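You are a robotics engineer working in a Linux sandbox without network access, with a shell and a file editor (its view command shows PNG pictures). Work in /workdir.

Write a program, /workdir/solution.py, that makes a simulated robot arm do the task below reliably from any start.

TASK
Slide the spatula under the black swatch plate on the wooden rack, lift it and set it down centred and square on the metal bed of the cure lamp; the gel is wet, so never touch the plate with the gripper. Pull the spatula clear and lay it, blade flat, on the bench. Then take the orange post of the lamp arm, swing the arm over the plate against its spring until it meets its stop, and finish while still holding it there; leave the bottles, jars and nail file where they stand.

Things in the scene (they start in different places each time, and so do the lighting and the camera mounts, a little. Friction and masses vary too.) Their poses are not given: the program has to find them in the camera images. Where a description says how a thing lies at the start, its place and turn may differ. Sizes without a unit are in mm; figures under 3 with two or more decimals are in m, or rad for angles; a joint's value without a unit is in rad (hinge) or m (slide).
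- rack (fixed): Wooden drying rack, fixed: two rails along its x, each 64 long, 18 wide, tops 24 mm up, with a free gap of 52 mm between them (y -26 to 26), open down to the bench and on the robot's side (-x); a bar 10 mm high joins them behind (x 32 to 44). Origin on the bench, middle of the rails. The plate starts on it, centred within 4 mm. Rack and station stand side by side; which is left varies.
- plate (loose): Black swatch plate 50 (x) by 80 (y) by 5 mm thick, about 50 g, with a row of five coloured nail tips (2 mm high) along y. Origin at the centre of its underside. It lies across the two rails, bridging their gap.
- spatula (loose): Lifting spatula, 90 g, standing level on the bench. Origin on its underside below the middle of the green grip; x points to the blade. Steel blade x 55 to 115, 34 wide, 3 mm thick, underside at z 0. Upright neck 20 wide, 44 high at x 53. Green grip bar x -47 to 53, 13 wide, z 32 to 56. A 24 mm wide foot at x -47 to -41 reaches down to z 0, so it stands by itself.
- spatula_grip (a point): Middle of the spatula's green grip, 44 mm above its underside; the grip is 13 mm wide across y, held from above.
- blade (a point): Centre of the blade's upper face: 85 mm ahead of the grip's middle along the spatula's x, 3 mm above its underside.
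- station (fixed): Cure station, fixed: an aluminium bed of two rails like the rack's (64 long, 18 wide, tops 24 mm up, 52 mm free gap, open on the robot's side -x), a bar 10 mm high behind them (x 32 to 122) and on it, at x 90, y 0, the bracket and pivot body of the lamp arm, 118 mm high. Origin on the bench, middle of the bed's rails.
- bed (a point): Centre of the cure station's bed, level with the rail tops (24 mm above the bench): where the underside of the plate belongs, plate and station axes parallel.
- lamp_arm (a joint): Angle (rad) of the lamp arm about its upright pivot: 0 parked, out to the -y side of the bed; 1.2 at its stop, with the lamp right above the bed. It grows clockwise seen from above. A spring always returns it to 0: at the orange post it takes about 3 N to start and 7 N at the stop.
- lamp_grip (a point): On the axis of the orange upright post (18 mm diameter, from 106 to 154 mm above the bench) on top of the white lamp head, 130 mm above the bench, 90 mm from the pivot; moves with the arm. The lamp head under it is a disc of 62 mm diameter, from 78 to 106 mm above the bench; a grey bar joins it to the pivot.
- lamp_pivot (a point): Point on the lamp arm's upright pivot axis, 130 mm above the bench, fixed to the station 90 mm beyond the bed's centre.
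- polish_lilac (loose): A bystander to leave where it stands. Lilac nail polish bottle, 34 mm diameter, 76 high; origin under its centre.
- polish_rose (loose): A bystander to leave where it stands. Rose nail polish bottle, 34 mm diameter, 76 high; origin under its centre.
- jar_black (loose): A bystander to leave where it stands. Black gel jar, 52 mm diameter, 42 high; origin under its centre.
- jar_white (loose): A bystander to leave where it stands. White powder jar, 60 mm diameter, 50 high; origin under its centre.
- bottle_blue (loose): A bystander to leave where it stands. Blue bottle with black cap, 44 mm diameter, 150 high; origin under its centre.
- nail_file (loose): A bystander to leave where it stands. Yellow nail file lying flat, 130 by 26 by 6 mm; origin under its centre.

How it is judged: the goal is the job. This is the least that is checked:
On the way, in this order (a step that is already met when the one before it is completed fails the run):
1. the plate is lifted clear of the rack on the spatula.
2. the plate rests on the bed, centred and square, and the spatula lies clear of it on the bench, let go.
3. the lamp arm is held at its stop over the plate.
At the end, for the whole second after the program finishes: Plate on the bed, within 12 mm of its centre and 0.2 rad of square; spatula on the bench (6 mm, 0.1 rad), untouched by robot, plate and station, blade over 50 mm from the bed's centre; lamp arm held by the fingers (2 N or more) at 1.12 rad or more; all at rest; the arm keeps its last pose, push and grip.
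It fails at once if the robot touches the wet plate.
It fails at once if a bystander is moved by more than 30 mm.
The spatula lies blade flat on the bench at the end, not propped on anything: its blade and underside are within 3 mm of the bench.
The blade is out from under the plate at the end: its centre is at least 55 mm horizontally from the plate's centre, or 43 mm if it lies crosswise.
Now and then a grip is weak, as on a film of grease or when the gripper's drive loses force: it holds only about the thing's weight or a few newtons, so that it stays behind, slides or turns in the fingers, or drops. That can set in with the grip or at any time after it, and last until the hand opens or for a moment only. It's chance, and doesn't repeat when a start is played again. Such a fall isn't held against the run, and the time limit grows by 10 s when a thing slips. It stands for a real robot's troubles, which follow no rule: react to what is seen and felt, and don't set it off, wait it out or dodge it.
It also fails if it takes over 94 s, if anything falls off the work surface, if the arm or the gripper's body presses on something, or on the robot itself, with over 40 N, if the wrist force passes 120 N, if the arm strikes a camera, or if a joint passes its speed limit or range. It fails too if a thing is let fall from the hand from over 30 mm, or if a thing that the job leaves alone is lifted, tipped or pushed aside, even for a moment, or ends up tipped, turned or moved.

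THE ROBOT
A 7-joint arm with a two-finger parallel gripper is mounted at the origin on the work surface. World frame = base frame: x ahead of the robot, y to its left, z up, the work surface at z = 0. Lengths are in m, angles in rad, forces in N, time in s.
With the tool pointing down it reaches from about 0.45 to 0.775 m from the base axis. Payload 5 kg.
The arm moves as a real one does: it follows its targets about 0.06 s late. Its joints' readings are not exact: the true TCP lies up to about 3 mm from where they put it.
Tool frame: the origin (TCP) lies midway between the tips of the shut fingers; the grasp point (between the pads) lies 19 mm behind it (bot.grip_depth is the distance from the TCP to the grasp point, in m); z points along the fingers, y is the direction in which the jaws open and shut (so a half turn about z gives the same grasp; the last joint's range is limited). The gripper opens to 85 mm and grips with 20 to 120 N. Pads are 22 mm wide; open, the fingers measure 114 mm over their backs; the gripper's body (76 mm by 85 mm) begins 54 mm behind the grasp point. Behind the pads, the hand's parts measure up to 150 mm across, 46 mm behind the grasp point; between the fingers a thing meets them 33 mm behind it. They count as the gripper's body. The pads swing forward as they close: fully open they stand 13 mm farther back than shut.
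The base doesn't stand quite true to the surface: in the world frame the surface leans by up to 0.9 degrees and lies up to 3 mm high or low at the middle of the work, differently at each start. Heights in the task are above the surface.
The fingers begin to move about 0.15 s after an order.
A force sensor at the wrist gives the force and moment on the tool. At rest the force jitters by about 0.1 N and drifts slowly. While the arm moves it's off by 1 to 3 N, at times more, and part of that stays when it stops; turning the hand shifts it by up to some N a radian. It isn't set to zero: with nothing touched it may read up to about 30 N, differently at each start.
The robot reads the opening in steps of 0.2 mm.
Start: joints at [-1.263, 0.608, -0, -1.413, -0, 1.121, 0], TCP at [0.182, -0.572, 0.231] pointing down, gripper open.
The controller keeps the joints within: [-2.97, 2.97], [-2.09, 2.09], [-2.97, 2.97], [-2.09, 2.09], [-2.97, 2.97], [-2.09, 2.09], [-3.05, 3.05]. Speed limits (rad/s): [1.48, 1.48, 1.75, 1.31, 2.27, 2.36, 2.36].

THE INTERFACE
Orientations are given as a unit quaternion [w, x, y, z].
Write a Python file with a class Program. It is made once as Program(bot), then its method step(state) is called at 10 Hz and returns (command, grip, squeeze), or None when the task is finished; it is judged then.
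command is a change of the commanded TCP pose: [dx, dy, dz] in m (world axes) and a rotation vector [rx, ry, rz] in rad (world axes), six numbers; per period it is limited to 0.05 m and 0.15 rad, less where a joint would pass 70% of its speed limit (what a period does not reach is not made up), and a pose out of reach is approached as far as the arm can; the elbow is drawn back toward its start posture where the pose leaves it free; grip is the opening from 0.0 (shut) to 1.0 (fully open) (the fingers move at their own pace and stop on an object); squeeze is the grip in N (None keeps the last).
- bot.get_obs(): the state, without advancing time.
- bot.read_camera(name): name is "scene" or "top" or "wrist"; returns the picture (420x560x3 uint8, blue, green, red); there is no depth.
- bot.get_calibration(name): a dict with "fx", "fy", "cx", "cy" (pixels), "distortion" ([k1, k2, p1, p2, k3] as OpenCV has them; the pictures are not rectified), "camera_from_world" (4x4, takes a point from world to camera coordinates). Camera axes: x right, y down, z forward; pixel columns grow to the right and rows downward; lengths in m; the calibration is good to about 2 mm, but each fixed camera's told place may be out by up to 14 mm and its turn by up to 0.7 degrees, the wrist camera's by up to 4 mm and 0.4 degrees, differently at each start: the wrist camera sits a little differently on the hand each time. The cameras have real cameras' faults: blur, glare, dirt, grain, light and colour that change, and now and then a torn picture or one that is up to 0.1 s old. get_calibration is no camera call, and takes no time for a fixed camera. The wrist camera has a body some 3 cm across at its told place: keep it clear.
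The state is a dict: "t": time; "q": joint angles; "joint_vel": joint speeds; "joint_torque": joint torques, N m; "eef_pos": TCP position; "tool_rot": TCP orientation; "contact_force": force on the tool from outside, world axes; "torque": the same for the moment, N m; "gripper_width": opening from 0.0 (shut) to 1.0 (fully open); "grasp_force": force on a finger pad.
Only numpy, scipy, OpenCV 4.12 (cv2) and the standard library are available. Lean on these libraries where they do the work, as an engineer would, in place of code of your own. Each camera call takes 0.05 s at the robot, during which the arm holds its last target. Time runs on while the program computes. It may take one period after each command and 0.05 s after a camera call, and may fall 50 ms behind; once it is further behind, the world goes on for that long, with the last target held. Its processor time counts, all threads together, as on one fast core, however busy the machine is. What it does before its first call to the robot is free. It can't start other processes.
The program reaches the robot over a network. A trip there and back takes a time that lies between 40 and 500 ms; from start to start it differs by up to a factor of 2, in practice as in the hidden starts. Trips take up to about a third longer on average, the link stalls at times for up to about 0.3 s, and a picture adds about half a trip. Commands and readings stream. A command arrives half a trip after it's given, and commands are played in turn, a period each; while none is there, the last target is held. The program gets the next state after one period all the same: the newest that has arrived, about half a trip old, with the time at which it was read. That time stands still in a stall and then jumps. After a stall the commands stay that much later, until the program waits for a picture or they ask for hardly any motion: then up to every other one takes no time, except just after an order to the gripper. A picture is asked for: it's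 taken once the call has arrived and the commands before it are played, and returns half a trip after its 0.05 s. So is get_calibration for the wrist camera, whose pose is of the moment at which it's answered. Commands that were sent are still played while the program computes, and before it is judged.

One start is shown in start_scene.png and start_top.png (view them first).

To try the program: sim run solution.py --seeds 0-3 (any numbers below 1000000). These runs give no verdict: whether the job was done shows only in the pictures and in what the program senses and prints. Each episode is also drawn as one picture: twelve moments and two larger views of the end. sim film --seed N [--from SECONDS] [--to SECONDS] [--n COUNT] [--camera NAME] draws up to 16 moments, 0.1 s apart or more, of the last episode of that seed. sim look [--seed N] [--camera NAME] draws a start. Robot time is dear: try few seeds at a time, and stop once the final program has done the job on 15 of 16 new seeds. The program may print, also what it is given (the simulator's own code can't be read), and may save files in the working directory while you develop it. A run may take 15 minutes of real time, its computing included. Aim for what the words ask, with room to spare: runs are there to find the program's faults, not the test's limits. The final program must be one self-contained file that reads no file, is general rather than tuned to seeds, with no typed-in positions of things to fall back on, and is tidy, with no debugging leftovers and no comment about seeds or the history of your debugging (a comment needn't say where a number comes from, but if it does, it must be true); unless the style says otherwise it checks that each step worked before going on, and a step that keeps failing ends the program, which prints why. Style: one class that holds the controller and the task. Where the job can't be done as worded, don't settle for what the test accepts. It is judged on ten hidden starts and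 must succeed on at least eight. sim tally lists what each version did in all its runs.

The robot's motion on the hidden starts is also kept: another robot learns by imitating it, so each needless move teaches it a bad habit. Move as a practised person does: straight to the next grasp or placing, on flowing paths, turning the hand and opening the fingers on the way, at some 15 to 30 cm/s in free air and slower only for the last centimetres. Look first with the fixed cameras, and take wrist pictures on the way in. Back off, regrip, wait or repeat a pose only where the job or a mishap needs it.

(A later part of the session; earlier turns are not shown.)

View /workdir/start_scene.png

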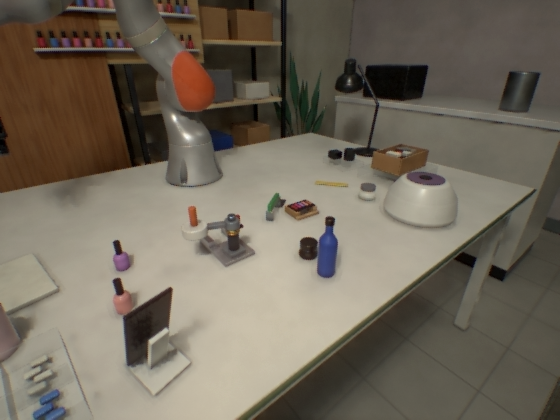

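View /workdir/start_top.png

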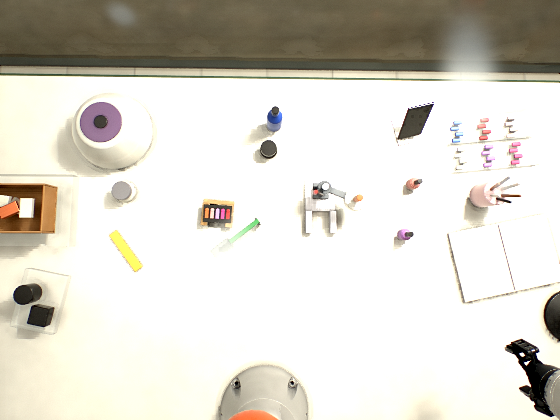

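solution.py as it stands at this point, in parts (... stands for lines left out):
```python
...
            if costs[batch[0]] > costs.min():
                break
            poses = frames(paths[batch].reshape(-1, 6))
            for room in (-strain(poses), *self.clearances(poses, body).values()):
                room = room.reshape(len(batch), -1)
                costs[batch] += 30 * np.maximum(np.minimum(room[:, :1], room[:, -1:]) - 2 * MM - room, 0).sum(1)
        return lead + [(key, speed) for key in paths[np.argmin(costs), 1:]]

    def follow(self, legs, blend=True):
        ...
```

```bash
cd /workdir; cat > dev/ed.py <<'E'
class Ed:
    def __init__(s,p='/workdir/solution.py'): s.p=p; s.s=open(p).read()
    def rep(s,a,b):
        assert s.s.count(a)==1,(s.s.count(a),a)
        s.s=s.s.replace(a,b)
    def between(s,a,b,new):
        i=s.s.index(a); j=s.s.index(b,i); s.s=s.s[:i]+new+s.s[j:]
    def save(s): open(s.p,'w').write(s.s)
E
python3 - <<'E'
import sys; sys.path.insert(0,'dev')
from ed import Ed
e=Ed()
e.rep("""            for room in (-strain(poses), *self.clearances(poses, body).values()):
                room = room.reshape(len(batch), -1)
                costs[batch] += 30 * np.maximum(np.minimum(room[:, :1], room[:, -1:]) - 2 * MM - room, 0).sum(1)
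""","""            costs[batch] += 15 * strain(poses).reshape(len(batch), -1).sum(1)
            for room in self.clearances(poses, body).values():
                room = room.reshape(len(batch), -1)
                need = np.minimum(room[:, :1] + 0.05 * ramp.T, room[:, -1:] + 0.05 * (1 - ramp.T)).clip(max=ROOM)
                costs[batch] += 30 * np.maximum(need - MM - room, 0).sum(1)
""")
e.save()
E
dev/go.sh 1
```

```text
seed 1: ran (58.93 s, 1.99 s of it while the program computed)
  peaks (forces smoothed over 0.04 s; joint_speed as a share of its limit): {'wrist_N': 62.01, 'joint_speed': 0.55}
  printed:
    10.5 s: the wrist camera does not find the spatula
    24.4 s: the wrist camera does not find the spatula
    44.0 s: the hand has bumped into something
    Done: the plate is on the bed and the lamp is held at its stop.
    LOG dev/data/run_17992195799_14347.pkl | plate on bed [-1.8  2.  24.1 -1.2 -1.  -0.6] | end force [ 17.9 -12.1   6.6] width 17.0
    |t |s pl95 sp94 st80 ja100 bo82 fi100 ra93 |w st81 sp87 |w pl77 ra73 ja51 sp66 |w st72 sp77 |w sp92 pl98 |w st67 sp52 |w ja47 sp46 |w st66 sp52 |w sp73 |w st74 sp92 |w sp76 pl63 ra100 |w sp80 pl57 |w sp80 pl55 st77 |w sp79 pl50 st86 |w sp75 |w sp84 pl93 |w st69 pl68
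seed 1 drawn, picture: /workdir/pics/film_2_1.png
1 run
```

View /workdir/pics/film_2_1.png

```bash
cd /workdir; cat > dev/show.py <<'E'
"""show.py LOG [pics|trace t0 t1]"""
import sys,pickle,glob; sys.path.insert(0,'.')
from solution import *
np.set_printoptions(precision=1,suppress=True,linewidth=200)
def load(a):
    f=sorted(glob.glob('dev/data/run_*'))[int(a)] if a.lstrip('-').isdigit() and len(a)<4 else glob.glob('dev/data/run_*%s*'%a)[0]
    return pickle.load(open(f,'rb'))
def overlay(p,v,im,k=1.5):
    o=cv2.resize(im,None,fx=k,fy=k,interpolation=cv2.INTER_CUBIC)
    for n in SHAPES:
        if n in p.local:
            pts,c,nn=p.edges(v,n,p.pose(n,v.camera))
            if len(pts):
                for u in project(v,p.pose(n,v.camera),pts)[0]: cv2.circle(o,tuple(np.round((u+.5)*k-.5).astype(int).tolist()),1,(255,255,0) if n=='plate' else (255,0,0),-1)
    return o
if __name__=='__main__':
  log,fits=load(sys.argv[1])
  if sys.argv[2]=='pics':
    pics=[(l[1][0],l[2]) for l in log if l[0]=='read_camera'];cal={l[1][0]:l[2] for l in log if l[0]=='get_calibration'};ims=[]
    sel=[int(a) for a in sys.argv[3:]] or range(2,len(pics))
    for i in sel:
        c,im=pics[i];f=[x for x in fits if x[0]<=max(i+1,2)][-1];p=Program(None);p.restore(f[5]);p.state=f[6]
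        o=overlay(p,make_view(c,im,cal[c]),im,1.1 if len(sel)>4 else 1.7);cv2.putText(o,'%d t=%.1f'%(i,f[6]['t']),(5,25),0,.7,(0,0,255),2);ims.append(o)
    n=3 if len(sel)>4 else 2
    while len(ims)%n: ims.append(ims[0]*0)
    cv2.imwrite('dev/m.png',np.vstack([np.hstack(ims[r:r+n]) for r in range(0,len(ims),n)]))
  else:
    for n,a,r in log:
        if n=='state': st=r
        if n=='cmd' and float(sys.argv[3])<=st['t']<=float(sys.argv[4]):
            print('%.2f'%st['t'],st['eef_pos']*1000,'cmd-meas',(a[0][:3]-st['eef_pos'])*1000,'F',st['contact_force']-a[3],'M',st['torque']*100,'w %.1f g %.0f'%(st['gripper_width']*85,st['grasp_force']),'cpu %.2f'%a[2],'/'.join(x[:6] for x in a[1][3:-1]))
E
python3 dev/show.py -1 pics 2 3 4 5 6 7 8 9 10; python3 dev/show.py -1 trace 36 60
```

View /workdir/dev/m.png

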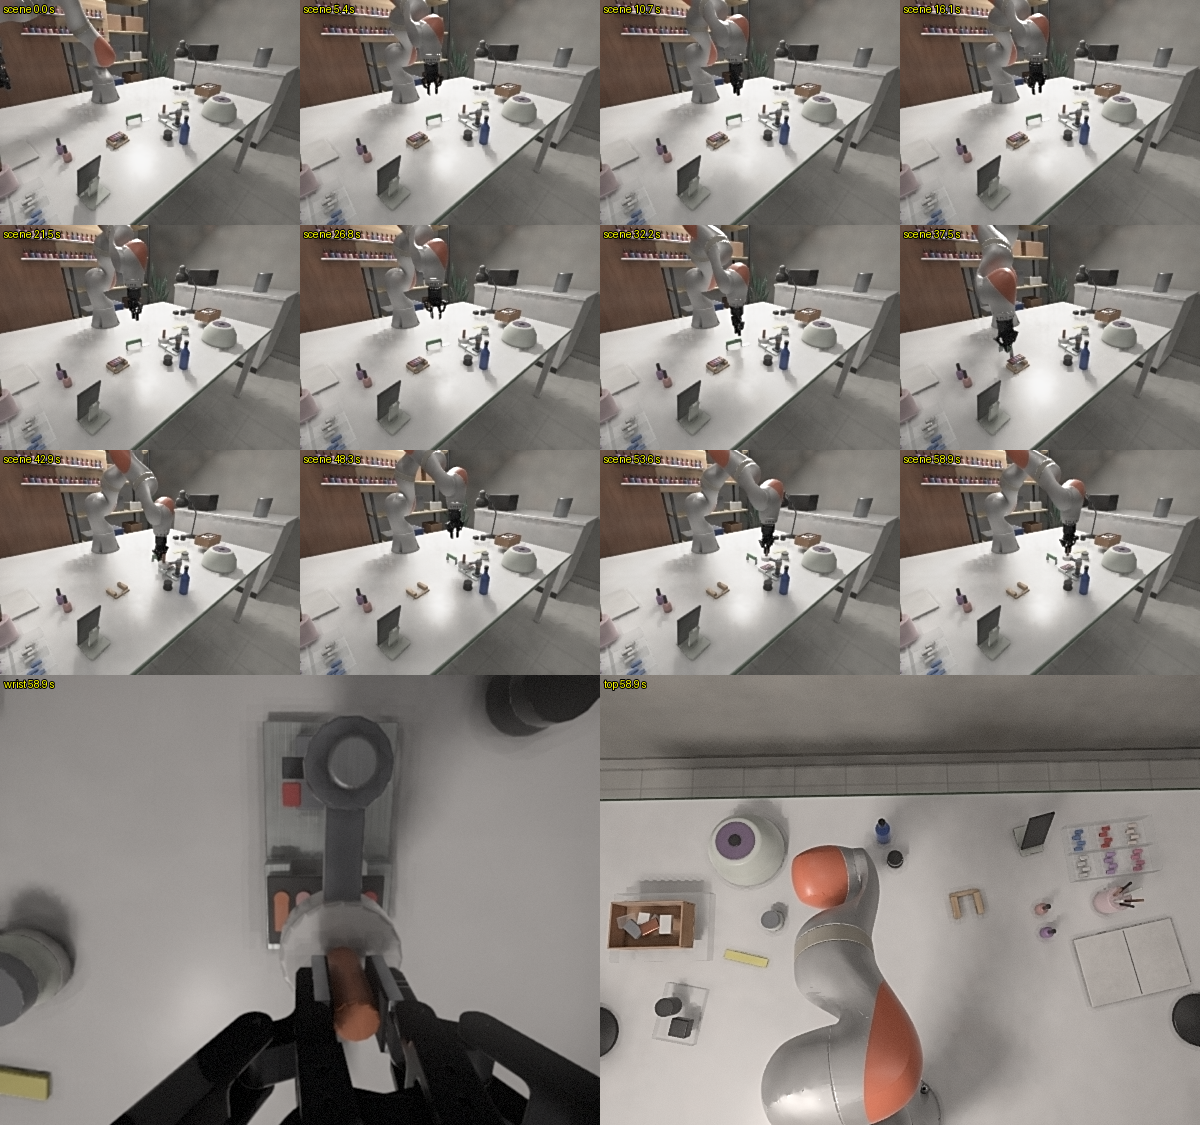

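```text
36.03 [ 485.  -235.9   38.9] cmd-meas [18.7  2.8 -1.1] F [-0.8 -0.2 -0.4] M [ -1.8   2.9 -11.1] w 12.3 g 39 cpu 0.00 scoop/lift_p/follow
36.13 [ 492.4 -234.9   37.9] cmd-meas [19.   3.1 -0.2] F [-0.  -0.5 -0.3] M [ -1.    3.5 -10.9] w 12.3 g 39 cpu 0.00 scoop/lift_p/follow
36.23 [ 499.5 -233.8   37.8] cmd-meas [19.2  3.1 -0.1] F [-0.2 -0.3 -0.7] M [ -1.3   3.5 -12.7] w 12.3 g 39 cpu 0.00 scoop/lift_p/follow
36.33 [ 507.2 -232.5   37.7] cmd-meas [17.7  2.9 -0.1] F [ 0.2 -1.  -0.7] M [ -3.1   3.5 -12.7] w 12.3 g 39 cpu 0.00 scoop/lift_p/follow
36.42 [ 514.8 -231.3   37.7] cmd-meas [15.2  2.5 -0. ] F [ 0.7 -1.1 -0.1] M [ -2.4   2.4 -11.3] w 12.3 g 39 cpu 0.00 scoop/lift_p/follow
36.53 [ 522.2 -230.    37.7] cmd-meas [11.6  1.8  0.4] F [ 0.1  0.  -0.4] M [ -3.    3.2 -11.2] w 12.3 g 39 cpu 0.00 scoop/lift_p/follow
36.63 [ 527.7 -229.1   37.7] cmd-meas [8.4 1.3 1.9] F [-0.6 -0.3 -0.2] M [ -1.9   2.4 -12.2] w 12.3 g 39 cpu 0.00 scoop/lift_p/follow
36.73 [ 531.7 -228.4   37.9] cmd-meas [5.6 0.9 4.4] F [ 0.2 -0.1  0.1] M [ -2.6   1.7 -12.9] w 12.3 g 39 cpu 0.00 scoop/lift_p/follow
36.83 [ 534.9 -227.9   38.7] cmd-meas [2.8 0.4 7.2] F [-0.4 -0.6 -0.9] M [ -2.2   3.4 -11.7] w 12.3 g 39 cpu 0.00 scoop/lift_p/follow
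36.92 [ 536.7 -227.6   40.7] cmd-meas [0.9 0.1 9.1] F [ 0.2 -0.6 -0.3] M [ -1.3   1.1 -12.7] w 12.3 g 39 cpu 0.00 scoop/lift_p/follow
37.02 [ 537.5 -227.5   43.9] cmd-meas [ 0.2 -0.   9.9] F [-0.  -0.6  0. ] M [ -1.1   3.9 -14.4] w 12.3 g 39 cpu 0.00 scoop/lift_p/follow
37.13 [ 537.7 -227.4   48. ] cmd-meas [ 0.  -0.   9.4] F [-0.1 -0.3 -1.2] M [ -0.3   5.6 -13. ] w 12.3 g 39 cpu 0.00 scoop/lift_p/follow
37.23 [ 537.7 -227.4   51.6] cmd-meas [ 0.  -0.   8.4] F [ 0.1 -0.4 -0.6] M [ -2.9   5.4 -12.7] w 12.3 g 39 cpu 0.00 scoop/lift_p/follow
37.33 [ 537.7 -227.4   55.4] cmd-meas [ 0.  -0.   5.9] F [ 0.1 -0.1 -0.3] M [ -2.7   6.1 -12.7] w 12.3 g 39 cpu 0.00 scoop/lift_p/follow
37.43 [ 537.7 -227.4   58.8] cmd-meas [-0.  -0.   2.8] F [ 0.3 -0.1 -0.3] M [ -2.8   6.2 -12.4] w 12.3 g 39 cpu 0.00 scoop/lift_p/follow
37.52 [ 537.8 -227.4   60.6] cmd-meas [-0. -0.  1.] F [ 0.3 -0.2 -0.6] M [ -2.6   4.4 -11.1] w 12.3 g 39 cpu 0.00 scoop/lift_p/check/look
37.63 [ 537.8 -227.4   61.5] cmd-meas [-0.  -0.   0.1] F [ 0.2 -0.2 -0.6] M [ -1.4   5.4 -10.6] w 12.3 g 39 cpu 0.00 scoop/lift_p/check/look
37.73 [ 537.7 -227.4   61.6] cmd-meas [-0.   1.4 -0. ] F [ 0.   0.2 -0. ] M [ -2.2   5.4 -11.6] w 12.3 g 39 cpu 0.15 delive/follow
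38.14 [ 537.7 -227.3   61.6] cmd-meas [-0.  7.  0.] F [ 0.  0. -0.] M [ -1.3   4.  -11.7] w 12.3 g 39 cpu 0.00 delive/follow
38.25 [ 537.7 -226.5   61.6] cmd-meas [-0.1 17.3  0. ] F [ 0.6 -0.2 -0.2] M [ -2.6   5.7 -13.6] w 12.3 g 39 cpu 0.00 delive/follow
38.35 [ 537.7 -222.6   61.6] cmd-meas [-0.  28.8  0. ] F [ 0.8 -0.8  0.7] M [ -3.    5.5 -13.4] w 12.3 g 39 cpu 0.00 delive/follow
38.44 [ 537.7 -214.6   61.6] cmd-meas [-0.1 37.5  0. ] F [-0.2  1.2  0.5] M [ -5.    5.1 -12.2] w 12.3 g 39 cpu 0.00 delive/follow
38.54 [ 537.7 -201.1   61.6] cmd-meas [-0.2 40.8  0. ] F [ 1.6  0.4 -0.2] M [ -3.8   4.6 -12.9] w 12.3 g 39 cpu 0.00 delive/follow
38.64 [ 537.7 -184.8   61.6] cmd-meas [-0.4 41.3  0. ] F [ 0.8  0.6 -0.2] M [ -1.4   2.9 -12.2] w 12.3 g 39 cpu 0.00 delive/follow
38.75 [ 537.6 -167.9   61.6] cmd-meas [-0.5 41.2 -0. ] F [ 0.4 -0.5  0.5] M [ -4.7   5.3 -12.4] w 12.3 g 39 cpu 0.00 delive/follow
38.85 [ 537.4 -151.2   61.6] cmd-meas [-0.6 41.2 -0. ] F [ 0.9 -1.  -0.3] M [ -2.5   4.5 -11.8] w 12.3 g 39 cpu 0.00 delive/follow
38.95 [ 537.2 -134.4   61.6] cmd-meas [-0.7 41.2 -0. ] F [-0.5  0.6 -0.1] M [ -0.8   3.9 -12.8] w 12.3 g 39 cpu 0.00 delive/follow
39.04 [ 537.  -119.    61.6] cmd-meas [-0.8 42.6 -0. ] F [ 0.2  1.2 -0.3] M [ -2.    5.3 -12.6] w 12.3 g 39 cpu 0.00 delive/follow
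39.15 [ 536.8 -100.8   61.6] cmd-meas [-1.  41.2 -0.1] F [-0.5 -0.4  0. ] M [ -3.1   4.2 -12.4] w 12.3 g 39 cpu 0.00 delive/follow
39.24 [536.5 -85.4  61.6] cmd-meas [-1.1 42.6 -0.1] F [-0.8  0.9  0.2] M [ -1.4   5.5 -12.1] w 12.3 g 39 cpu 0.00 delive/follow
39.34 [536.1 -68.7  61.6] cmd-meas [-1.3 42.6 -0.1] F [-0.6  1.   0. ] M [ -1.5   4.9 -11.9] w 12.3 g 39 cpu 0.00 delive/follow
39.43 [535.7 -53.3  61.5] cmd-meas [-1.6 44.  -0.1] F [-0.1  0.4 -0.2] M [ -1.7   3.5 -11.2] w 12.3 g 39 cpu 0.00 delive/follow
39.54 [535.1 -35.1  61.5] cmd-meas [-1.8 42.6 -0.3] F [0.  0.  0.3] M [ -1.3   5.3 -12.8] w 12.3 g 39 cpu 0.00 delive/follow
39.64 [534.6 -18.3  61.5] cmd-meas [-2.1 41.2 -0.5] F [0.9 0.  0.6] M [ -1.1   4.  -11.4] w 12.3 g 39 cpu 0.00 delive/follow
39.74 [533.8  -1.6  61.3] cmd-meas [-2.  35.6 -0.7] F [-0.   0.6  0.6] M [ -2.1   4.6 -12.3] w 12.3 g 39 cpu 0.00 delive/follow
39.85 [532.9  15.8  61.1] cmd-meas [-1.5 23.7 -0.7] F [-1.  -0.   0.4] M [ -0.7   4.6 -12. ] w 12.3 g 39 cpu 0.00 delive/follow
39.85 [532.9  15.8  61.1] cmd-meas [-1.6 25.1 -0.8] F [-1.  -0.   0.4] M [ -0.7   4.6 -12. ] w 12.3 g 39 cpu 0.00 delive/follow
40.03 [531.7  34.4  60.6] cmd-meas [-0.4  6.5 -0.3] F [ 0.6  0.9 -0.2] M [  8.1   6.6 -11.9] w 12.3 g 39 cpu 0.00 delive/check/look
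40.13 [531.5  37.8  60.4] cmd-meas [-0.2  3.1 -0.1] F [-0.2  0.3  0. ] M [ -0.9   4.7 -10.8] w 12.3 g 39 cpu 0.00 delive/check/look
40.24 [531.3  40.8  60.3] cmd-meas [ 0.3  1.5 -0. ] F [0.3 0.7 0.3] M [  0.5   6.4 -11.7] w 12.3 g 39 cpu 0.09 delive/follow
40.67 [531.3  40.9  60.3] cmd-meas [ 1.4  6.8 -0.2] F [0.  0.  0.1] M [ -0.9   5.5 -11.4] w 12.3 g 39 cpu 0.00 delive/follow
40.77 [531.5  41.8  60.3] cmd-meas [ 3.5 16.8 -0.5] F [ 0.1  0.1 -0. ] M [ -1.3   5.9 -11.3] w 12.3 g 39 cpu 0.00 delive/follow
40.87 [532.2  45.1  60.2] cmd-meas [ 5.9 28.4 -0.8] F [ 0.3 -0.3  0.4] M [ -2.3   5.2 -12.5] w 12.3 g 39 cpu 0.00 delive/follow
40.98 [534.2  54.3  59.9] cmd-meas [ 7.4 35.5 -1. ] F [ 1.  -0.2  1.3] M [ -3.1   4.6 -11.3] w 12.3 g 39 cpu 0.00 delive/follow
41.07 [536.7  66.4  59.6] cmd-meas [ 8.  38.8 -1.3] F [0.9 0.4 0.6] M [ -1.9   5.7 -11.8] w 12.3 g 39 cpu 0.00 delive/follow
41.17 [540.   82.2  59.2] cmd-meas [ 7.3 35.4 -2.1] F [ 1.3 -0.7 -0.2] M [ -3.8   5.2 -11.1] w 12.3 g 39 cpu 0.00 delive/follow
41.27 [543.1  96.8  58.6] cmd-meas [ 5.8 28.3 -3.9] F [0.8 0.3 0.3] M [ -0.1   4.6 -10.1] w 12.3 g 39 cpu 0.00 delive/follow
41.37 [546.  111.   57.7] cmd-meas [ 3.5 17.  -6.3] F [ 0.4 -0.1  1.2] M [  0.5   4.4 -13.2] w 12.3 g 39 cpu 0.00 delive/follow
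41.46 [548.  120.7  56.2] cmd-meas [ 1.6  7.8 -8.6] F [0.2 0.2 1.8] M [  2.6   3.6 -11.2] w 12.3 g 39 cpu 0.00 delive/follow
41.57 [549.2 126.7  53.2] cmd-meas [ 0.4  1.8 -9.5] F [ 0.4 -0.   0.9] M [  1.4   3.5 -11. ] w 12.3 g 39 cpu 0.00 delive/follow
41.66 [549.6 128.3  50. ] cmd-meas [ 0.   0.1 -9.9] F [ 0.2  0.4 -0.6] M [  0.    4.  -12.6] w 12.3 g 39 cpu 0.00 delive/follow
41.77 [549.6 128.5  45.5] cmd-meas [-0.  -0.1 -8. ] F [0.5 0.2 0.7] M [ -0.9   1.9 -10. ] w 12.3 g 39 cpu 0.00 delive/follow
41.87 [549.6 128.5  42. ] cmd-meas [-0.  -0.1 -5.9] F [ 0.3 -0.7  0.7] M [ -1.2   3.7 -11.6] w 12.3 g 39 cpu 0.00 delive/follow
41.98 [549.6 128.5  38.6] cmd-meas [ 0.  -0.  -2.8] F [0.6 0.1 0.8] M [ -2.3   1.4 -10.5] w 12.3 g 39 cpu 0.00 delive/follow
42.07 [549.6 128.5  36.8] cmd-meas [ 0. -0. -1.] F [0.2 0.1 0.4] M [ -0.9   2.7 -10.4] w 12.3 g 39 cpu 0.00 delive/check/look
42.17 [549.6 128.5  36. ] cmd-meas [ 0.  -0.  -0.1] F [ 0.2 -0.   0.6] M [ -1.8   2.1 -11.1] w 12.3 g 39 cpu 0.00 delive/check/look
42.27 [549.6 128.5  35.8] cmd-meas [-0.9 -0.   0. ] F [-0.1  0.1  0.2] M [ -0.4   2.4 -12.2] w 12.3 g 39 cpu 0.11 lay_do/follow
42.64 [549.6 128.5  35.9] cmd-meas [-4.4  0.1  0. ] F [-0.   0.1 -0.1] M [ -2.5   3.4 -12. ] w 12.3 g 39 cpu 0.00 lay_do/follow
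42.73 [549.1 128.5  35.9] cmd-meas [-11.    0.4   0. ] F [-0.1  0.1  0.1] M [ -2.9   2.5 -11. ] w 12.3 g 39 cpu 0.00 lay_do/follow
42.84 [546.6 128.7  35.9] cmd-meas [-18.4   0.7   0.1] F [ 0.1 -0.1 -0.2] M [ -1.8   2.2 -11.8] w 12.3 g 39 cpu 0.00 lay_do/follow
42.94 [540.9 128.8  35.9] cmd-meas [-23.5   1.    0.1] F [ 0.2  0.1 -0.2] M [-1.3  2.  -9.6] w 12.3 g 39 cpu 0.00 lay_do/follow
43.03 [532.8 129.2  35.9] cmd-meas [-26.5   1.1   0.1] F [ 0.8 -0.6  0.4] M [ -2.2   1.1 -11.5] w 12.3 g 39 cpu 0.00 lay_do/follow
43.13 [522.4 129.6  36. ] cmd-meas [-27.4   2.2   0.1] F [-0.4  0.2 -0.1] M [ -1.4   2.5 -11.6] w 12.3 g 39 cpu 0.00 lay_do/follow
43.23 [511.4 130.1  36. ] cmd-meas [-26.7   4.3   0.1] F [-0.6  0.1 -0.4] M [ -0.5   1.1 -13. ] w 12.3 g 39 cpu 0.00 lay_do/follow
43.34 [499.3 131.3  36. ] cmd-meas [-20.2   4.5  -0.3] F [-0.5  0.  -0.1] M [ -1.1   1.8 -11.1] w 12.3 g 39 cpu 0.00 lay_do/follow
43.44 [489.4 133.3  36.1] cmd-meas [-10.9   1.5  -1.6] F [ 0.   0.2 -0.2] M [ -2.1   1.5 -10. ] w 12.3 g 39 cpu 0.00 lay_do/follow
43.53 [482.  135.1  35.9] cmd-meas [-1.5 -2.7 -3.9] F [-1.4  0.4 -0.1] M [ -1.5   4.5 -11.5] w 12.3 g 39 cpu 0.00 lay_do/follow
43.64 [478.7 135.3  35.1] cmd-meas [ 2.9 -4.  -6.1] F [ 0.1  0.1 -0.1] M [  0.    3.9 -10.9] w 12.3 g 39 cpu 0.00 lay_do/follow
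43.74 [479.6 133.6  33.2] cmd-meas [ 2.1 -2.3 -6.7] F [-0.6  0.1 -0.1] M [ -1.8   3.8 -11.3] w 12.3 g 39 cpu 0.00 lay_do/follow
43.83 [481.1 132.   30.7] cmd-meas [ 0.6 -0.7 -5.3] F [ 0.7  0.2 -0. ] M [ -2.    1.8 -11.6] w 12.3 g 39 cpu 0.00 lay_do/follow
43.93 [481.7 131.3  27.9] cmd-meas [-0.   0.  -2.8] F [-0.3 -0.4  0.2] M [ -2.1   1.2 -12.3] w 12.3 g 39 cpu 0.00 lay_do/follow
44.04 [481.7 131.3  26.2] cmd-meas [-0.1 -0.  -1.2] F [-8.9 -2.8 48.3] M [-55.2 236.8 -13.4] w 12.3 g 46 cpu 0.00 back_o/settle
44.13 [481.9 131.4  26.1] cmd-meas [-0.3 -0.1 -1.1] F [-11.1  -2.5  60.7] M [-51.1 289.8 -16. ] w 12.3 g 48 cpu 0.00 back_o/settle
44.23 [482.  131.5  26.1] cmd-meas [-0.4 -0.2 -1.1] F [-11.3  -2.5  61.7] M [-50.5 295.4 -15. ] w 12.3 g 48 cpu 0.00 back_o/settle
44.33 [482.  131.5  26.1] cmd-meas [-0.4 -0.2 -1.1] F [-11.2  -2.3  61.2] M [-48.6 294.2 -14.5] w 12.3 g 48 cpu 0.00 back_o/settle
44.43 [482.  131.5  26.1] cmd-meas [-0.4 -0.2 -1.1] F [-11.2  -2.4  61.3] M [-47.9 294.8 -15.3] w 12.3 g 48 cpu 0.00 back_o/settle
44.53 [482.  131.5  26.1] cmd-meas [-0.4 -0.2 -1.1] F [-11.1  -2.2  61.3] M [-48.4 294.9 -15.3] w 12.3 g 48 cpu 0.00 back_o/settle
44.64 [482.  131.5  26.1] cmd-meas [-0.4 -0.2 -1.1] F [-11.2  -2.3  61.4] M [-46.9 295.1 -14.8] w 12.3 g 48 cpu 0.00 back_o/settle
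44.74 [482.  131.5  26.1] cmd-meas [-0.4 -0.2 -1.1] F [-11.2  -2.3  61.1] M [-47.3 295.6 -15.9] w 12.3 g 48 cpu 0.00 back_o/settle
44.84 [482.  131.5  26.2] cmd-meas [-0.4 -0.2 -1.1] F [-11.2  -2.3  61.3] M [-45.  296.1 -15.4] w 12.3 g 48 cpu 0.00 back_o/settle
44.93 [482.  131.5  26.1] cmd-meas [-0.4 -0.2 -1.1] F [-11.1  -2.4  61.3] M [-44.6 296.  -15.6] w 12.3 g 48 cpu 0.00 back_o/settle
45.03 [482.  131.5  26.1] cmd-meas [-0.4 -0.2 -0.9] F [-11.3  -2.3  61.2] M [-44.6 294.9 -16.8] w 12.3 g 48 cpu 0.00 back_o/follow
45.14 [482.  131.5  26.2] cmd-meas [-0.4 -0.2 -0.2] F [-11.1  -2.2  61.4] M [-45.4 296.6 -15.6] w 12.3 g 48 cpu 0.00 back_o/follow
45.23 [482.  131.5  26.2] cmd-meas [-0.3 -0.2  0.7] F [-9.9 -1.8 53.1] M [-35.9 263.5 -14.3] w 12.3 g 47 cpu 0.00 back_o/follow
45.33 [482.  131.5  26.3] cmd-meas [-0.3 -0.2  1.3] F [-3.  -0.1 23.8] M [  1.8 119.7 -13.4] w 12.3 g 43 cpu 0.00 back_o/follow
45.44 [481.8 131.4  26.7] cmd-meas [-0.1 -0.1  1.2] F [-0.4  0.7  4.8] M [ 17.5  45.5 -16.9] w 12.3 g 40 cpu 0.00 back_o/follow
45.53 [481.7 131.4  27.3] cmd-meas [-0.  -0.1  0.6] F [ 0.1 -0.2 -0.3] M [ -1.8   1.7 -10.4] w 12.3 g 39 cpu 0.00 back_o/settle
45.63 [481.7 131.3  27.8] cmd-meas [-0.  -0.   0.1] F [ 0.  -0.1 -0.3] M [ -1.    1.  -11.9] w 12.3 g 39 cpu 0.00 put_ba/look
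45.74 [481.7 131.3  27.9] cmd-meas [ 0. -0. -0.] F [ 0.1 -0.3 -0.2] M [ -1.    3.1 -11.3] w 12.3 g 39 cpu 0.00 put_ba/look
45.83 [481.7 131.3  27.9] cmd-meas [ 0.  -0.   0.2] F [-0.1  0.1 -0.3] M [ -1.2   4.9 -12. ] w 12.3 g 39 cpu 0.04 put_ba/follow
46.13 [481.7 131.3  27.9] cmd-meas [ 0.  -0.   0.8] F [-0.4  0.3 -0.2] M [ -0.7   3.5 -12.1] w 12.3 g 39 cpu 0.00 put_ba/follow
46.24 [481.7 131.4  28. ] cmd-meas [ 0.  -0.1  1.5] F [-0.3  0.2 -0.2] M [ -2.9   3.4 -12.2] w 12.3 g 39 cpu 0.00 put_ba/follow
46.34 [481.7 131.4  28.5] cmd-meas [ 0.  -0.1  1.7] F [-0.2  0.2 -0.2] M [ -1.8   2.4 -12.5] w 12.3 g 39 cpu 0.00 put_ba/follow
46.43 [481.7 131.3  29.1] cmd-meas [ 0.  -0.   1.2] F [-0.5  0.3 -0.2] M [ -1.1   1.1 -12. ] w 12.3 g 39 cpu 0.00 put_ba/follow
46.53 [481.7 131.3  29.8] cmd-meas [ 0.  -0.   0.5] F [-0.3  0.4  0. ] M [ -2.1   3.1 -12.1] w 12.3 g 39 cpu 0.00 put_ba/releas/wait
46.64 [481.7 131.4  30.3] cmd-meas [ 0.  -0.1  0.1] F [-0.3 -0.1 -0.2] M [ -2.2   3.1 -11.9] w 12.3 g 39 cpu 0.00 put_ba/releas/wait
46.74 [481.7 131.4  30.4] cmd-meas [ 0. -0. -0.] F [-0.2  0.2 -0.1] M [ -2.1   2.6 -11.1] w 12.3 g 39 cpu 0.00 put_ba/releas/wait
46.83 [481.7 131.3  30.4] cmd-meas [ 0. -0. -0.] F [-0.2  0.   0.8] M [ -1.6   3.9 -11.9] w 17.0 g 0 cpu 0.00 put_ba/releas/wait
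46.94 [481.7 131.4  30.4] cmd-meas [ 0.  -0.   1.3] F [-0.4  0.2  1. ] M [ -2.9   4.2 -11.5] w 33.0 g 0 cpu 0.01 follow
47.03 [481.7 131.4  30.4] cmd-meas [ 0.1 -0.   6.3] F [-0.1  0.3  0.7] M [ -2.6   4.8 -10.9] w 35.9 g 0 cpu 0.00 follow
47.14 [481.7 131.3  31. ] cmd-meas [ 0.2  0.  16.1] F [-0.1  0.5  0.4] M [ -0.3   4.3 -11.8] w 35.9 g 0 cpu 0.00 follow
47.24 [481.7 131.3  34.3] cmd-meas [ 0.3  0.1 28.6] F [-0.1  0.5  0.8] M [ -1.    4.8 -11.6] w 35.9 g 0 cpu 0.00 follow
47.33 [481.7 131.4  41.4] cmd-meas [ 0.4  0.1 41.3] F [-0.3  0.2  1.1] M [ -1.1   4.2 -13.3] w 35.9 g 0 cpu 0.00 follow
47.43 [481.8 131.4  54.2] cmd-meas [ 0.5  0.  51.2] F [ 0.2 -0.3  1.4] M [ -1.7   4.  -11.2] w 35.9 g 0 cpu 0.00 follow
47.53 [482.  131.5  71.9] cmd-meas [ 0.7 -0.1 58.1] F [1.  0.7 1.5] M [ -1.3   3.2 -12.2] w 35.9 g 0 cpu 0.00 follow
47.63 [482.2 131.5  93. ] cmd-meas [ 1.1 -0.2 59.9] F [-0.2 -0.2  0.3] M [ -1.1   3.5 -10.5] w 35.9 g 0 cpu 0.00 follow
47.73 [482.5 131.5 116.6] cmd-meas [ 1.5 -0.3 53. ] F [-0.8  1.9  0.8] M [-0.7  3.6 -9.9] w 35.9 g 0 cpu 0.00 follow
47.83 [483.1 131.5 140.5] cmd-meas [ 1.4 -0.4 37.4] F [-0.1  0.5  1.7] M [ -1.3   3.9 -12.6] w 35.9 g 0 cpu 0.00 follow
47.93 [483.9 131.4 160.7] cmd-meas [ 0.7 -0.3 19.3] F [0.5 0.  1.3] M [ -1.3   3.9 -11.2] w 35.9 g 0 cpu 0.00 follow
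48.04 [484.5 131.3 174.4] cmd-meas [ 0.1 -0.2  5.6] F [0.5 0.3 1.9] M [ -1.    4.3 -10.1] w 35.9 g 0 cpu 0.00 look
48.13 [484.7 131.2 179.1] cmd-meas [-0.1 -0.1  0.9] F [ 0.1 -0.   1.2] M [ -2.    4.5 -10.3] w 35.9 g 0 cpu 0.00 look
48.24 [484.7 131.2 180.1] cmd-meas [ 1.4 -0.8 -0.1] F [ 0.1 -0.  -0.1] M [ -2.6   4.3 -12.3] w 35.9 g 0 cpu 0.44 follow
48.94 [484.6 131.2 180. ] cmd-meas [ 7.1 -3.6 -0. ] F [ 0.  -0.  -0.1] M [ -2.3   5.4 -11.9] w 35.9 g 0 cpu 0.00 follow
49.03 [485.2 130.9 180. ] cmd-meas [18. -9. -0.] F [-0.2 -0.1  0.2] M [ -2.1   4.5 -10.6] w 35.9 g 0 cpu 0.00 follow
49.14 [489. 129. 180.] cmd-meas [ 30.  -15.1  -0. ] F [-0.4 -0.3  0.5] M [ -2.5   5.9 -12.8] w 41.2 g 0 cpu 0.00 follow
49.23 [496.9 125.2 180. ] cmd-meas [ 39.6 -20.   -0. ] F [ 0.3  0.1 -0.5] M [ -0.9   7.6 -11.5] w 42.0 g 0 cpu 0.00 follow
49.33 [510.4 118.5 180. ] cmd-meas [ 43.7 -22.1  -0.1] F [-1.1  0.3  0.1] M [ -1.7   6.2 -13.6] w 42.0 g 0 cpu 0.00 follow
49.43 [527.  110.1 180. ] cmd-meas [ 44.8 -22.6  -0.1] F [-0.6  0.2 -0.9] M [ -2.1   6.  -13.8] w 42.0 g 0 cpu 0.00 follow
49.53 [544.6 101.3 180. ] cmd-meas [ 45.2 -22.8  -0.2] F [ 0.4  0.5 -0.1] M [ -4.6   4.6 -13. ] w 42.0 g 0 cpu 0.00 follow
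49.64 [563.8  91.7 179.9] cmd-meas [ 44.1 -22.2  -0.2] F [-1.5 -1.1 -1.3] M [ -2.9   5.4 -11.8] w 42.0 g 0 cpu 0.00 follow
49.74 [581.6  82.8 179.9] cmd-meas [ 44.4 -22.4  -0.3] F [-0.1 -0.6  0.4] M [ -4.3   5.7 -12.4] w 42.0 g 0 cpu 0.00 follow
49.83 [598.1  74.6 179.8] cmd-meas [ 44.7 -22.5  -0.5] F [-0.1  0.6 -0.6] M [ -5.6   4.1 -11.5] w 42.0 g 0 cpu 0.00 follow
49.93 [616.3  65.5 179.7] cmd-meas [ 38.8 -19.6  -0.6] F [ 0.2  0.7 -0.1] M [ -6.3   5.3 -11.5] w 42.0 g 0 cpu 0.00 follow
50.04 [635.3  56.  179.4] cmd-meas [ 26.  -13.1  -0.6] F [-0.9  0.8  0. ] M [ -7.5   4.2 -10.5] w 42.0 g 0 cpu 0.00 follow
50.14 [649.6  48.6 179.1] cmd-meas [13.2 -6.6 -0.3] F [-0.2  0.9  0.3] M [-8.2  1.7 -9.5] w 42.0 g 0 cpu 0.00 follow
50.24 [658.6  44.1 178.9] cmd-meas [ 4.2 -2.  -0.1] F [ 0.2  0.6 -0.7] M [-10.1   1.7  -8.4] w 42.0 g 0 cpu 0.00 check/look
50.33 [662.   42.4 178.7] cmd-meas [ 0.8 -0.4  0.1] F [-0.8  0.7 -0.1] M [-8.6  0.8 -8.5] w 42.0 g 0 cpu 0.00 check/look
50.43 [662.8  42.  178.7] cmd-meas [-0.1  0.1 -1.6] F [ 0.2  0.3 -0.2] M [-7.6  1.4 -9.8] w 42.0 g 0 cpu 0.10 follow
50.83 [662.8  42.1 178.8] cmd-meas [-0.1  0.  -7.3] F [ 0.1 -0.1 -0.1] M [-7.2  2.  -8.8] w 42.0 g 0 cpu 0.00 follow
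50.92 [662.8  42.1 177.8] cmd-meas [ -0.3   0.  -16.4] F [0.5 0.2 0.1] M [-8.2  2.5 -9. ] w 42.0 g 0 cpu 0.00 follow
51.02 [662.8  42.1 173.7] cmd-meas [ -0.4  -0.  -24.3] F [-0.2  0.3  0.1] M [-7.2  2.5 -9.1] w 42.0 g 0 cpu 0.00 follow
51.12 [662.7  42.  165.4] cmd-meas [ -0.4  -0.1 -27.3] F [ 0.2  0.1 -0.9] M [-7.9  3.1 -9.4] w 42.0 g 0 cpu 0.00 follow
51.23 [662.5  42.  154. ] cmd-meas [ -0.3  -0.1 -25.8] F [ 0.3  0.4 -1.2] M [ -8.4   3.3 -10.1] w 42.0 g 0 cpu 0.00 follow
51.32 [662.4  42.  143.2] cmd-meas [ -0.1  -0.1 -22.2] F [ 0.3  1.  -0.4] M [-7.4  3.1 -9. ] w 42.0 g 0 cpu 0.00 follow
51.42 [662.3  41.9 132.6] cmd-meas [ -0.   -0.  -15.1] F [ 0.8  0.5 -0.2] M [-8.1  2.  -8.4] w 42.0 g 0 cpu 0.00 follow
51.52 [662.2  41.9 123.6] cmd-meas [ 0. -0. -7.] F [ 0.5 -1.1 -0.6] M [-8.8  3.5 -9.8] w 42.0 g 0 cpu 0.00 follow
51.62 [662.1  41.9 119.3] cmd-meas [ 0.1 -0.  -2.7] F [-0.1  0.2 -0.4] M [-5.5  2.8 -9.7] w 42.0 g 0 cpu 0.00 close/wait
51.73 [662.2  41.9 116.9] cmd-meas [ 0.1  0.  -0.3] F [ 0.1  0.4 -0.6] M [-7.4  2.4 -9.3] w 42.0 g 0 cpu 0.00 close/wait
51.82 [662.2  41.9 116.6] cmd-meas [0.  0.  0.1] F [ 0.2  0.1 -0.6] M [-7.3  2.8 -8.2] w 42.0 g 0 cpu 0.00 close/wait
51.92 [662.2  41.9 116.6] cmd-meas [0. 0. 0.] F [ 0.2  0.3 -0.3] M [-6.6  2.6 -8.6] w 37.3 g 0 cpu 0.00 close/wait
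52.02 [662.2  41.9 116.6] cmd-meas [-0.  0. -0.] F [-0.4 -0.1 -0.1] M [-20.9 -19.   -8.5] w 22.5 g 1 cpu 0.00 close/wait
52.12 [662.5  41.6 116.8] cmd-meas [-1.   0.6 -0.2] F [ 3.2 -2.9  2.7] M [-48.3 -28.2 -14.1] w 17.0 g 42 cpu 0.01 follow
52.23 [662.5  41.6 116.8] cmd-meas [-3.7  2.1 -0.2] F [ 3.3 -3.1  2.6] M [-49.9 -29.4 -14.7] w 17.0 g 42 cpu 0.00 follow
52.32 [662.2  41.8 116.8] cmd-meas [-8.8  5.1 -0.2] F [ 3.4 -3.1  2.7] M [-54.3 -28.5 -14.3] w 17.0 g 42 cpu 0.00 follow
52.42 [660.6  42.5 116.8] cmd-meas [-14.2   9.1  -0.1] F [ 2.6 -3.9  3.2] M [-77.2 -13.  -11.2] w 17.0 g 42 cpu 0.00 follow
52.52 [656.2  44.8 116.8] cmd-meas [-17.   12.5  -0.2] F [ 2.1 -6.9  5.7] M [-125.1    6.3  -12.7] w 17.0 g 43 cpu 0.00 follow
52.62 [649.9  48.7 116.9] cmd-meas [-17.3  15.2  -0.2] F [-0.1 -9.6  6.8] M [-150.9   27.3  -11.5] w 17.0 g 43 cpu 0.00 follow
52.73 [642.7  54.  117. ] cmd-meas [-16.1  17.   -0.3] F [-0.  -7.9  8.1] M [-148.5   29.8  -14.7] w 17.0 g 43 cpu 0.00 follow
52.82 [636.4  59.7 117. ] cmd-meas [-14.9  19.1  -0.4] F [ 0.9 -7.6  8.7] M [-144.6   28.9  -15.6] w 17.0 g 43 cpu 0.00 follow
52.92 [630.2  66.5 117.1] cmd-meas [-13.   20.4  -0.4] F [ 1.2 -6.6 10. ] M [-135.8   19.6  -17.6] w 17.0 g 43 cpu 0.00 follow
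53.02 [624.7  74.  117.1] cmd-meas [-10.9  21.3  -0.5] F [ 1.7 -6.2 11. ] M [-129.1    4.5  -18.4] w 17.0 g 43 cpu 0.00 follow
53.12 [620.   82.  117.2] cmd-meas [-8.6 20.8 -0.5] F [ 3.1 -6.2 10.5] M [-124.8  -13.9  -19.7] w 17.0 g 43 cpu 0.00 follow
53.22 [616.3  90.2 117.2] cmd-meas [-6.3 18.5 -0.6] F [ 5.1 -6.8 11.1] M [-122.   -45.4  -19.8] w 17.0 g 43 cpu 0.00 follow
53.32 [613.6  98.2 117.3] cmd-meas [-4.4 15.1 -0.7] F [ 7.4 -6.9 10.6] M [-117.1 -114.   -20.4] w 17.0 g 43 cpu 0.00 follow
53.42 [611.9 105.1 117.3] cmd-meas [-3.1 12.1 -0.7] F [11.1 -6.1  9.1] M [-116.3 -181.6  -21.6] w 17.0 g 43 cpu 0.00 follow
53.52 [610.9 110.7 117.3] cmd-meas [-2.3  9.8 -0.7] F [13.7 -6.   6.8] M [-125.5 -221.8  -19.8] w 17.0 g 43 cpu 0.00 follow
53.62 [610.5 114.8 117.3] cmd-meas [-2.   8.2 -0.7] F [15.1 -7.6  6.2] M [-136.4 -245.7  -18.5] w 17.0 g 42 cpu 0.00 follow
53.72 [610.2 118.1 117.3] cmd-meas [-1.8  6.2 -0.7] F [16.5 -7.3  6.3] M [-148.6 -262.8  -15.8] w 17.0 g 42 cpu 0.00 follow
53.83 [610.1 121.2 117.3] cmd-meas [-1.7  3.3 -0.7] F [17.1 -8.2  5.7] M [-158.7 -282.8  -16.8] w 17.0 g 42 cpu 0.00 follow
53.92 [610.1 123.  117.3] cmd-meas [-1.7  1.6 -0.7] F [17.8 -9.1  5.7] M [-165.5 -294.1  -16.6] w 17.0 g 42 cpu 0.00 settle
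54.02 [610.2 123.7 117.3] cmd-meas [-1.7  0.9 -0.7] F [18.  -8.9  5.1] M [-168.6 -303.1  -16. ] w 17.0 g 42 cpu 0.00 settle
54.12 [610.2 123.9 117.3] cmd-meas [-1.7  0.7 -0.7] F [18.6 -8.7  4.7] M [-165.5 -310.9  -14.6] w 17.0 g 42 cpu 0.00 settle
54.22 [610.2 123.8 117.3] cmd-meas [-1.7  0.7 -0.7] F [18.5 -8.4  4.8] M [-164.2 -309.7  -12. ] w 17.0 g 42 cpu 0.00 settle
54.32 [610.2 123.8 117.3] cmd-meas [-1.7  0.8 -0.7] F [18.6 -8.6  5. ] M [-163.7 -308.4  -13.9] w 17.0 g 42 cpu 0.00 settle
54.42 [610.2 123.8 117.3] cmd-meas [-1.7  0.7 -0.7] F [18.5 -8.4  5.2] M [-162.6 -309.5  -13.9] w 17.0 g 42 cpu 0.00 settle
54.52 [610.2 123.8 117.3] cmd-meas [-1.7  0.7 -0.7] F [18.4 -8.3  5. ] M [-161.8 -308.5  -12.4] w 17.0 g 42 cpu 0.00 settle
54.62 [610.1 123.8 117.3] cmd-meas [-1.7  0.7 -0.7] F [18.2 -8.6  5.1] M [-162.6 -307.1  -13.1] w 17.0 g 42 cpu 0.00 settle
54.72 [610.1 123.8 117.3] cmd-meas [-1.7  0.7 -0.7] F [18.4 -8.4  5.2] M [-161.5 -308.2  -12.5] w 17.0 g 42 cpu 0.00 settle
54.83 [610.1 123.9 117.3] cmd-meas [-1.7  0.7 -0.7] F [18.3 -8.7  5. ] M [-161.3 -307.8  -13.2] w 17.0 g 42 cpu 0.00 settle
54.92 [610.2 123.9 117.3] cmd-meas [-1.7  0.7 -0.7] F [18.3 -8.4  5.1] M [-160.8 -305.6  -13.7] w 17.0 g 42 cpu 0.00 settle
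55.01 [610.2 123.9 117.3] cmd-meas [-1.7  0.7 -0.7] F [18.4 -8.4  5.2] M [-159.6 -306.6  -13.5] w 17.0 g 42 cpu 0.00 settle
55.12 [610.1 123.9 117.3] cmd-meas [-1.7  1.8 -0.7] F [18.3 -8.4  5.2] M [-159.3 -305.   -12.4] w 17.0 g 42 cpu 0.00 follow
55.22 [610.1 123.9 117.3] cmd-meas [-1.7  1.8 -0.7] F [18.2 -8.3  5.3] M [-159.5 -305.1  -11.2] w 17.0 g 42 cpu 0.00 settle
55.32 [610.1 124.4 117.3] cmd-meas [-1.6  1.3 -0.7] F [18.2 -8.3  5.6] M [-161.1 -295.1   -9.8] w 17.0 g 42 cpu 0.00 settle
55.42 [610.1 124.9 117.3] cmd-meas [-1.7  0.7 -0.7] F [18.2 -8.7  5.9] M [-168.7 -299.3  -15.1] w 17.0 g 42 cpu 0.00 settle
55.52 [610.2 124.9 117.3] cmd-meas [-1.7  0.7 -0.7] F [18.5 -8.5  5.6] M [-164.  -303.8  -12.8] w 17.0 g 42 cpu 0.00 settle
55.62 [610.2 124.9 117.3] cmd-meas [-1.7  0.7 -0.7] F [18.5 -8.5  5.7] M [-165.1 -307.2  -11.6] w 17.0 g 42 cpu 0.00 settle
55.72 [610.2 124.9 117.3] cmd-meas [-1.7  0.7 -0.7] F [18.4 -8.6  5.2] M [-163.  -305.   -11.5] w 17.0 g 42 cpu 0.00 settle
55.82 [610.2 124.9 117.3] cmd-meas [-1.7  0.7 -0.7] F [18.5 -8.6  5.3] M [-164.1 -306.9  -10.9] w 17.0 g 42 cpu 0.00 settle
55.92 [610.2 124.9 117.3] cmd-meas [-1.7  0.7 -0.7] F [18.4 -8.5  5.5] M [-163.5 -305.7  -11.5] w 17.0 g 42 cpu 0.00 settle
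56.02 [610.2 124.9 117.3] cmd-meas [-1.7  0.7 -0.7] F [18.5 -8.6  5.7] M [-162.4 -306.3  -11.6] w 17.0 g 42 cpu 0.00 settle
56.12 [610.2 124.9 117.3] cmd-meas [-1.7  0.7 -0.7] F [18.4 -8.4  5.6] M [-161.3 -305.4  -10.6] w 17.0 g 42 cpu 0.00 settle
56.22 [610.2 124.9 117.3] cmd-meas [-1.7  0.7 -0.7] F [18.3 -8.5  5.8] M [-162.9 -304.9  -11. ] w 17.0 g 42 cpu 0.00 settle
56.32 [610.2 124.9 117.3] cmd-meas [-1.7  0.7 -0.7] F [18.5 -8.3  5.7] M [-162.3 -305.5  -10.9] w 17.0 g 42 cpu 0.00 settle
56.42 [610.2 125.  117.3] cmd-meas [-1.7  1.8 -0.7] F [18.5 -8.4  5.7] M [-163.5 -306.   -11.5] w 17.0 g 42 cpu 0.00 follow
56.52 [610.2 124.9 117.3] cmd-meas [-1.7  1.8 -0.7] F [18.5 -8.5  5.8] M [-163.3 -305.6  -10.7] w 17.0 g 42 cpu 0.00 settle
56.62 [610.2 125.5 117.3] cmd-meas [-1.7  1.3 -0.7] F [17.9 -9.1  5.9] M [-168.3 -294.4  -10.7] w 17.0 g 42 cpu 0.00 settle
56.72 [610.2 125.7 117.3] cmd-meas [-1.7  1.  -0.7] F [ 17.5 -12.4   7. ] M [-239.  -287.9   -2.1] w 17.0 g 43 cpu 0.00 settle
56.82 [610.2 125.7 117.3] cmd-meas [-1.7  1.  -0.7] F [ 17.7 -12.4   6.8] M [-236.3 -289.5   -1.1] w 17.0 g 43 cpu 0.00 settle
56.92 [610.2 125.7 117.3] cmd-meas [-1.7  1.  -0.7] F [ 17.7 -12.4   6.6] M [-235.2 -293.1   -2.2] w 17.0 g 43 cpu 0.00 settle
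57.02 [610.2 125.7 117.3] cmd-meas [-1.7  1.  -0.7] F [ 17.9 -12.2   6.6] M [-234.  -295.7   -2.3] w 17.0 g 43 cpu 0.00 settle
57.12 [610.2 125.7 117.3] cmd-meas [-1.7  1.  -0.7] F [ 18.1 -12.4   6.6] M [-234.4 -296.9   -1.9] w 17.0 g 43 cpu 0.00 settle
57.22 [610.2 125.7 117.3] cmd-meas [-1.7  1.  -0.7] F [ 18.2 -12.2   6.4] M [-233.8 -298.9   -1.1] w 17.0 g 43 cpu 0.00 settle
57.33 [610.2 125.7 117.3] cmd-meas [-1.7  1.  -0.7] F [ 18.1 -12.1   6.5] M [-231.7 -298.6    0.2] w 17.0 g 43 cpu 0.00 settle
57.42 [610.2 125.7 117.3] cmd-meas [-1.7  1.  -0.7] F [ 18.1 -12.3   6.7] M [-232.  -300.    -1.2] w 17.0 g 43 cpu 0.00 settle
57.52 [610.2 125.7 117.3] cmd-meas [-1.7  1.  -0.7] F [ 17.9 -12.1   6.6] M [-233.5 -297.7   -1.5] w 17.0 g 43 cpu 0.00
```

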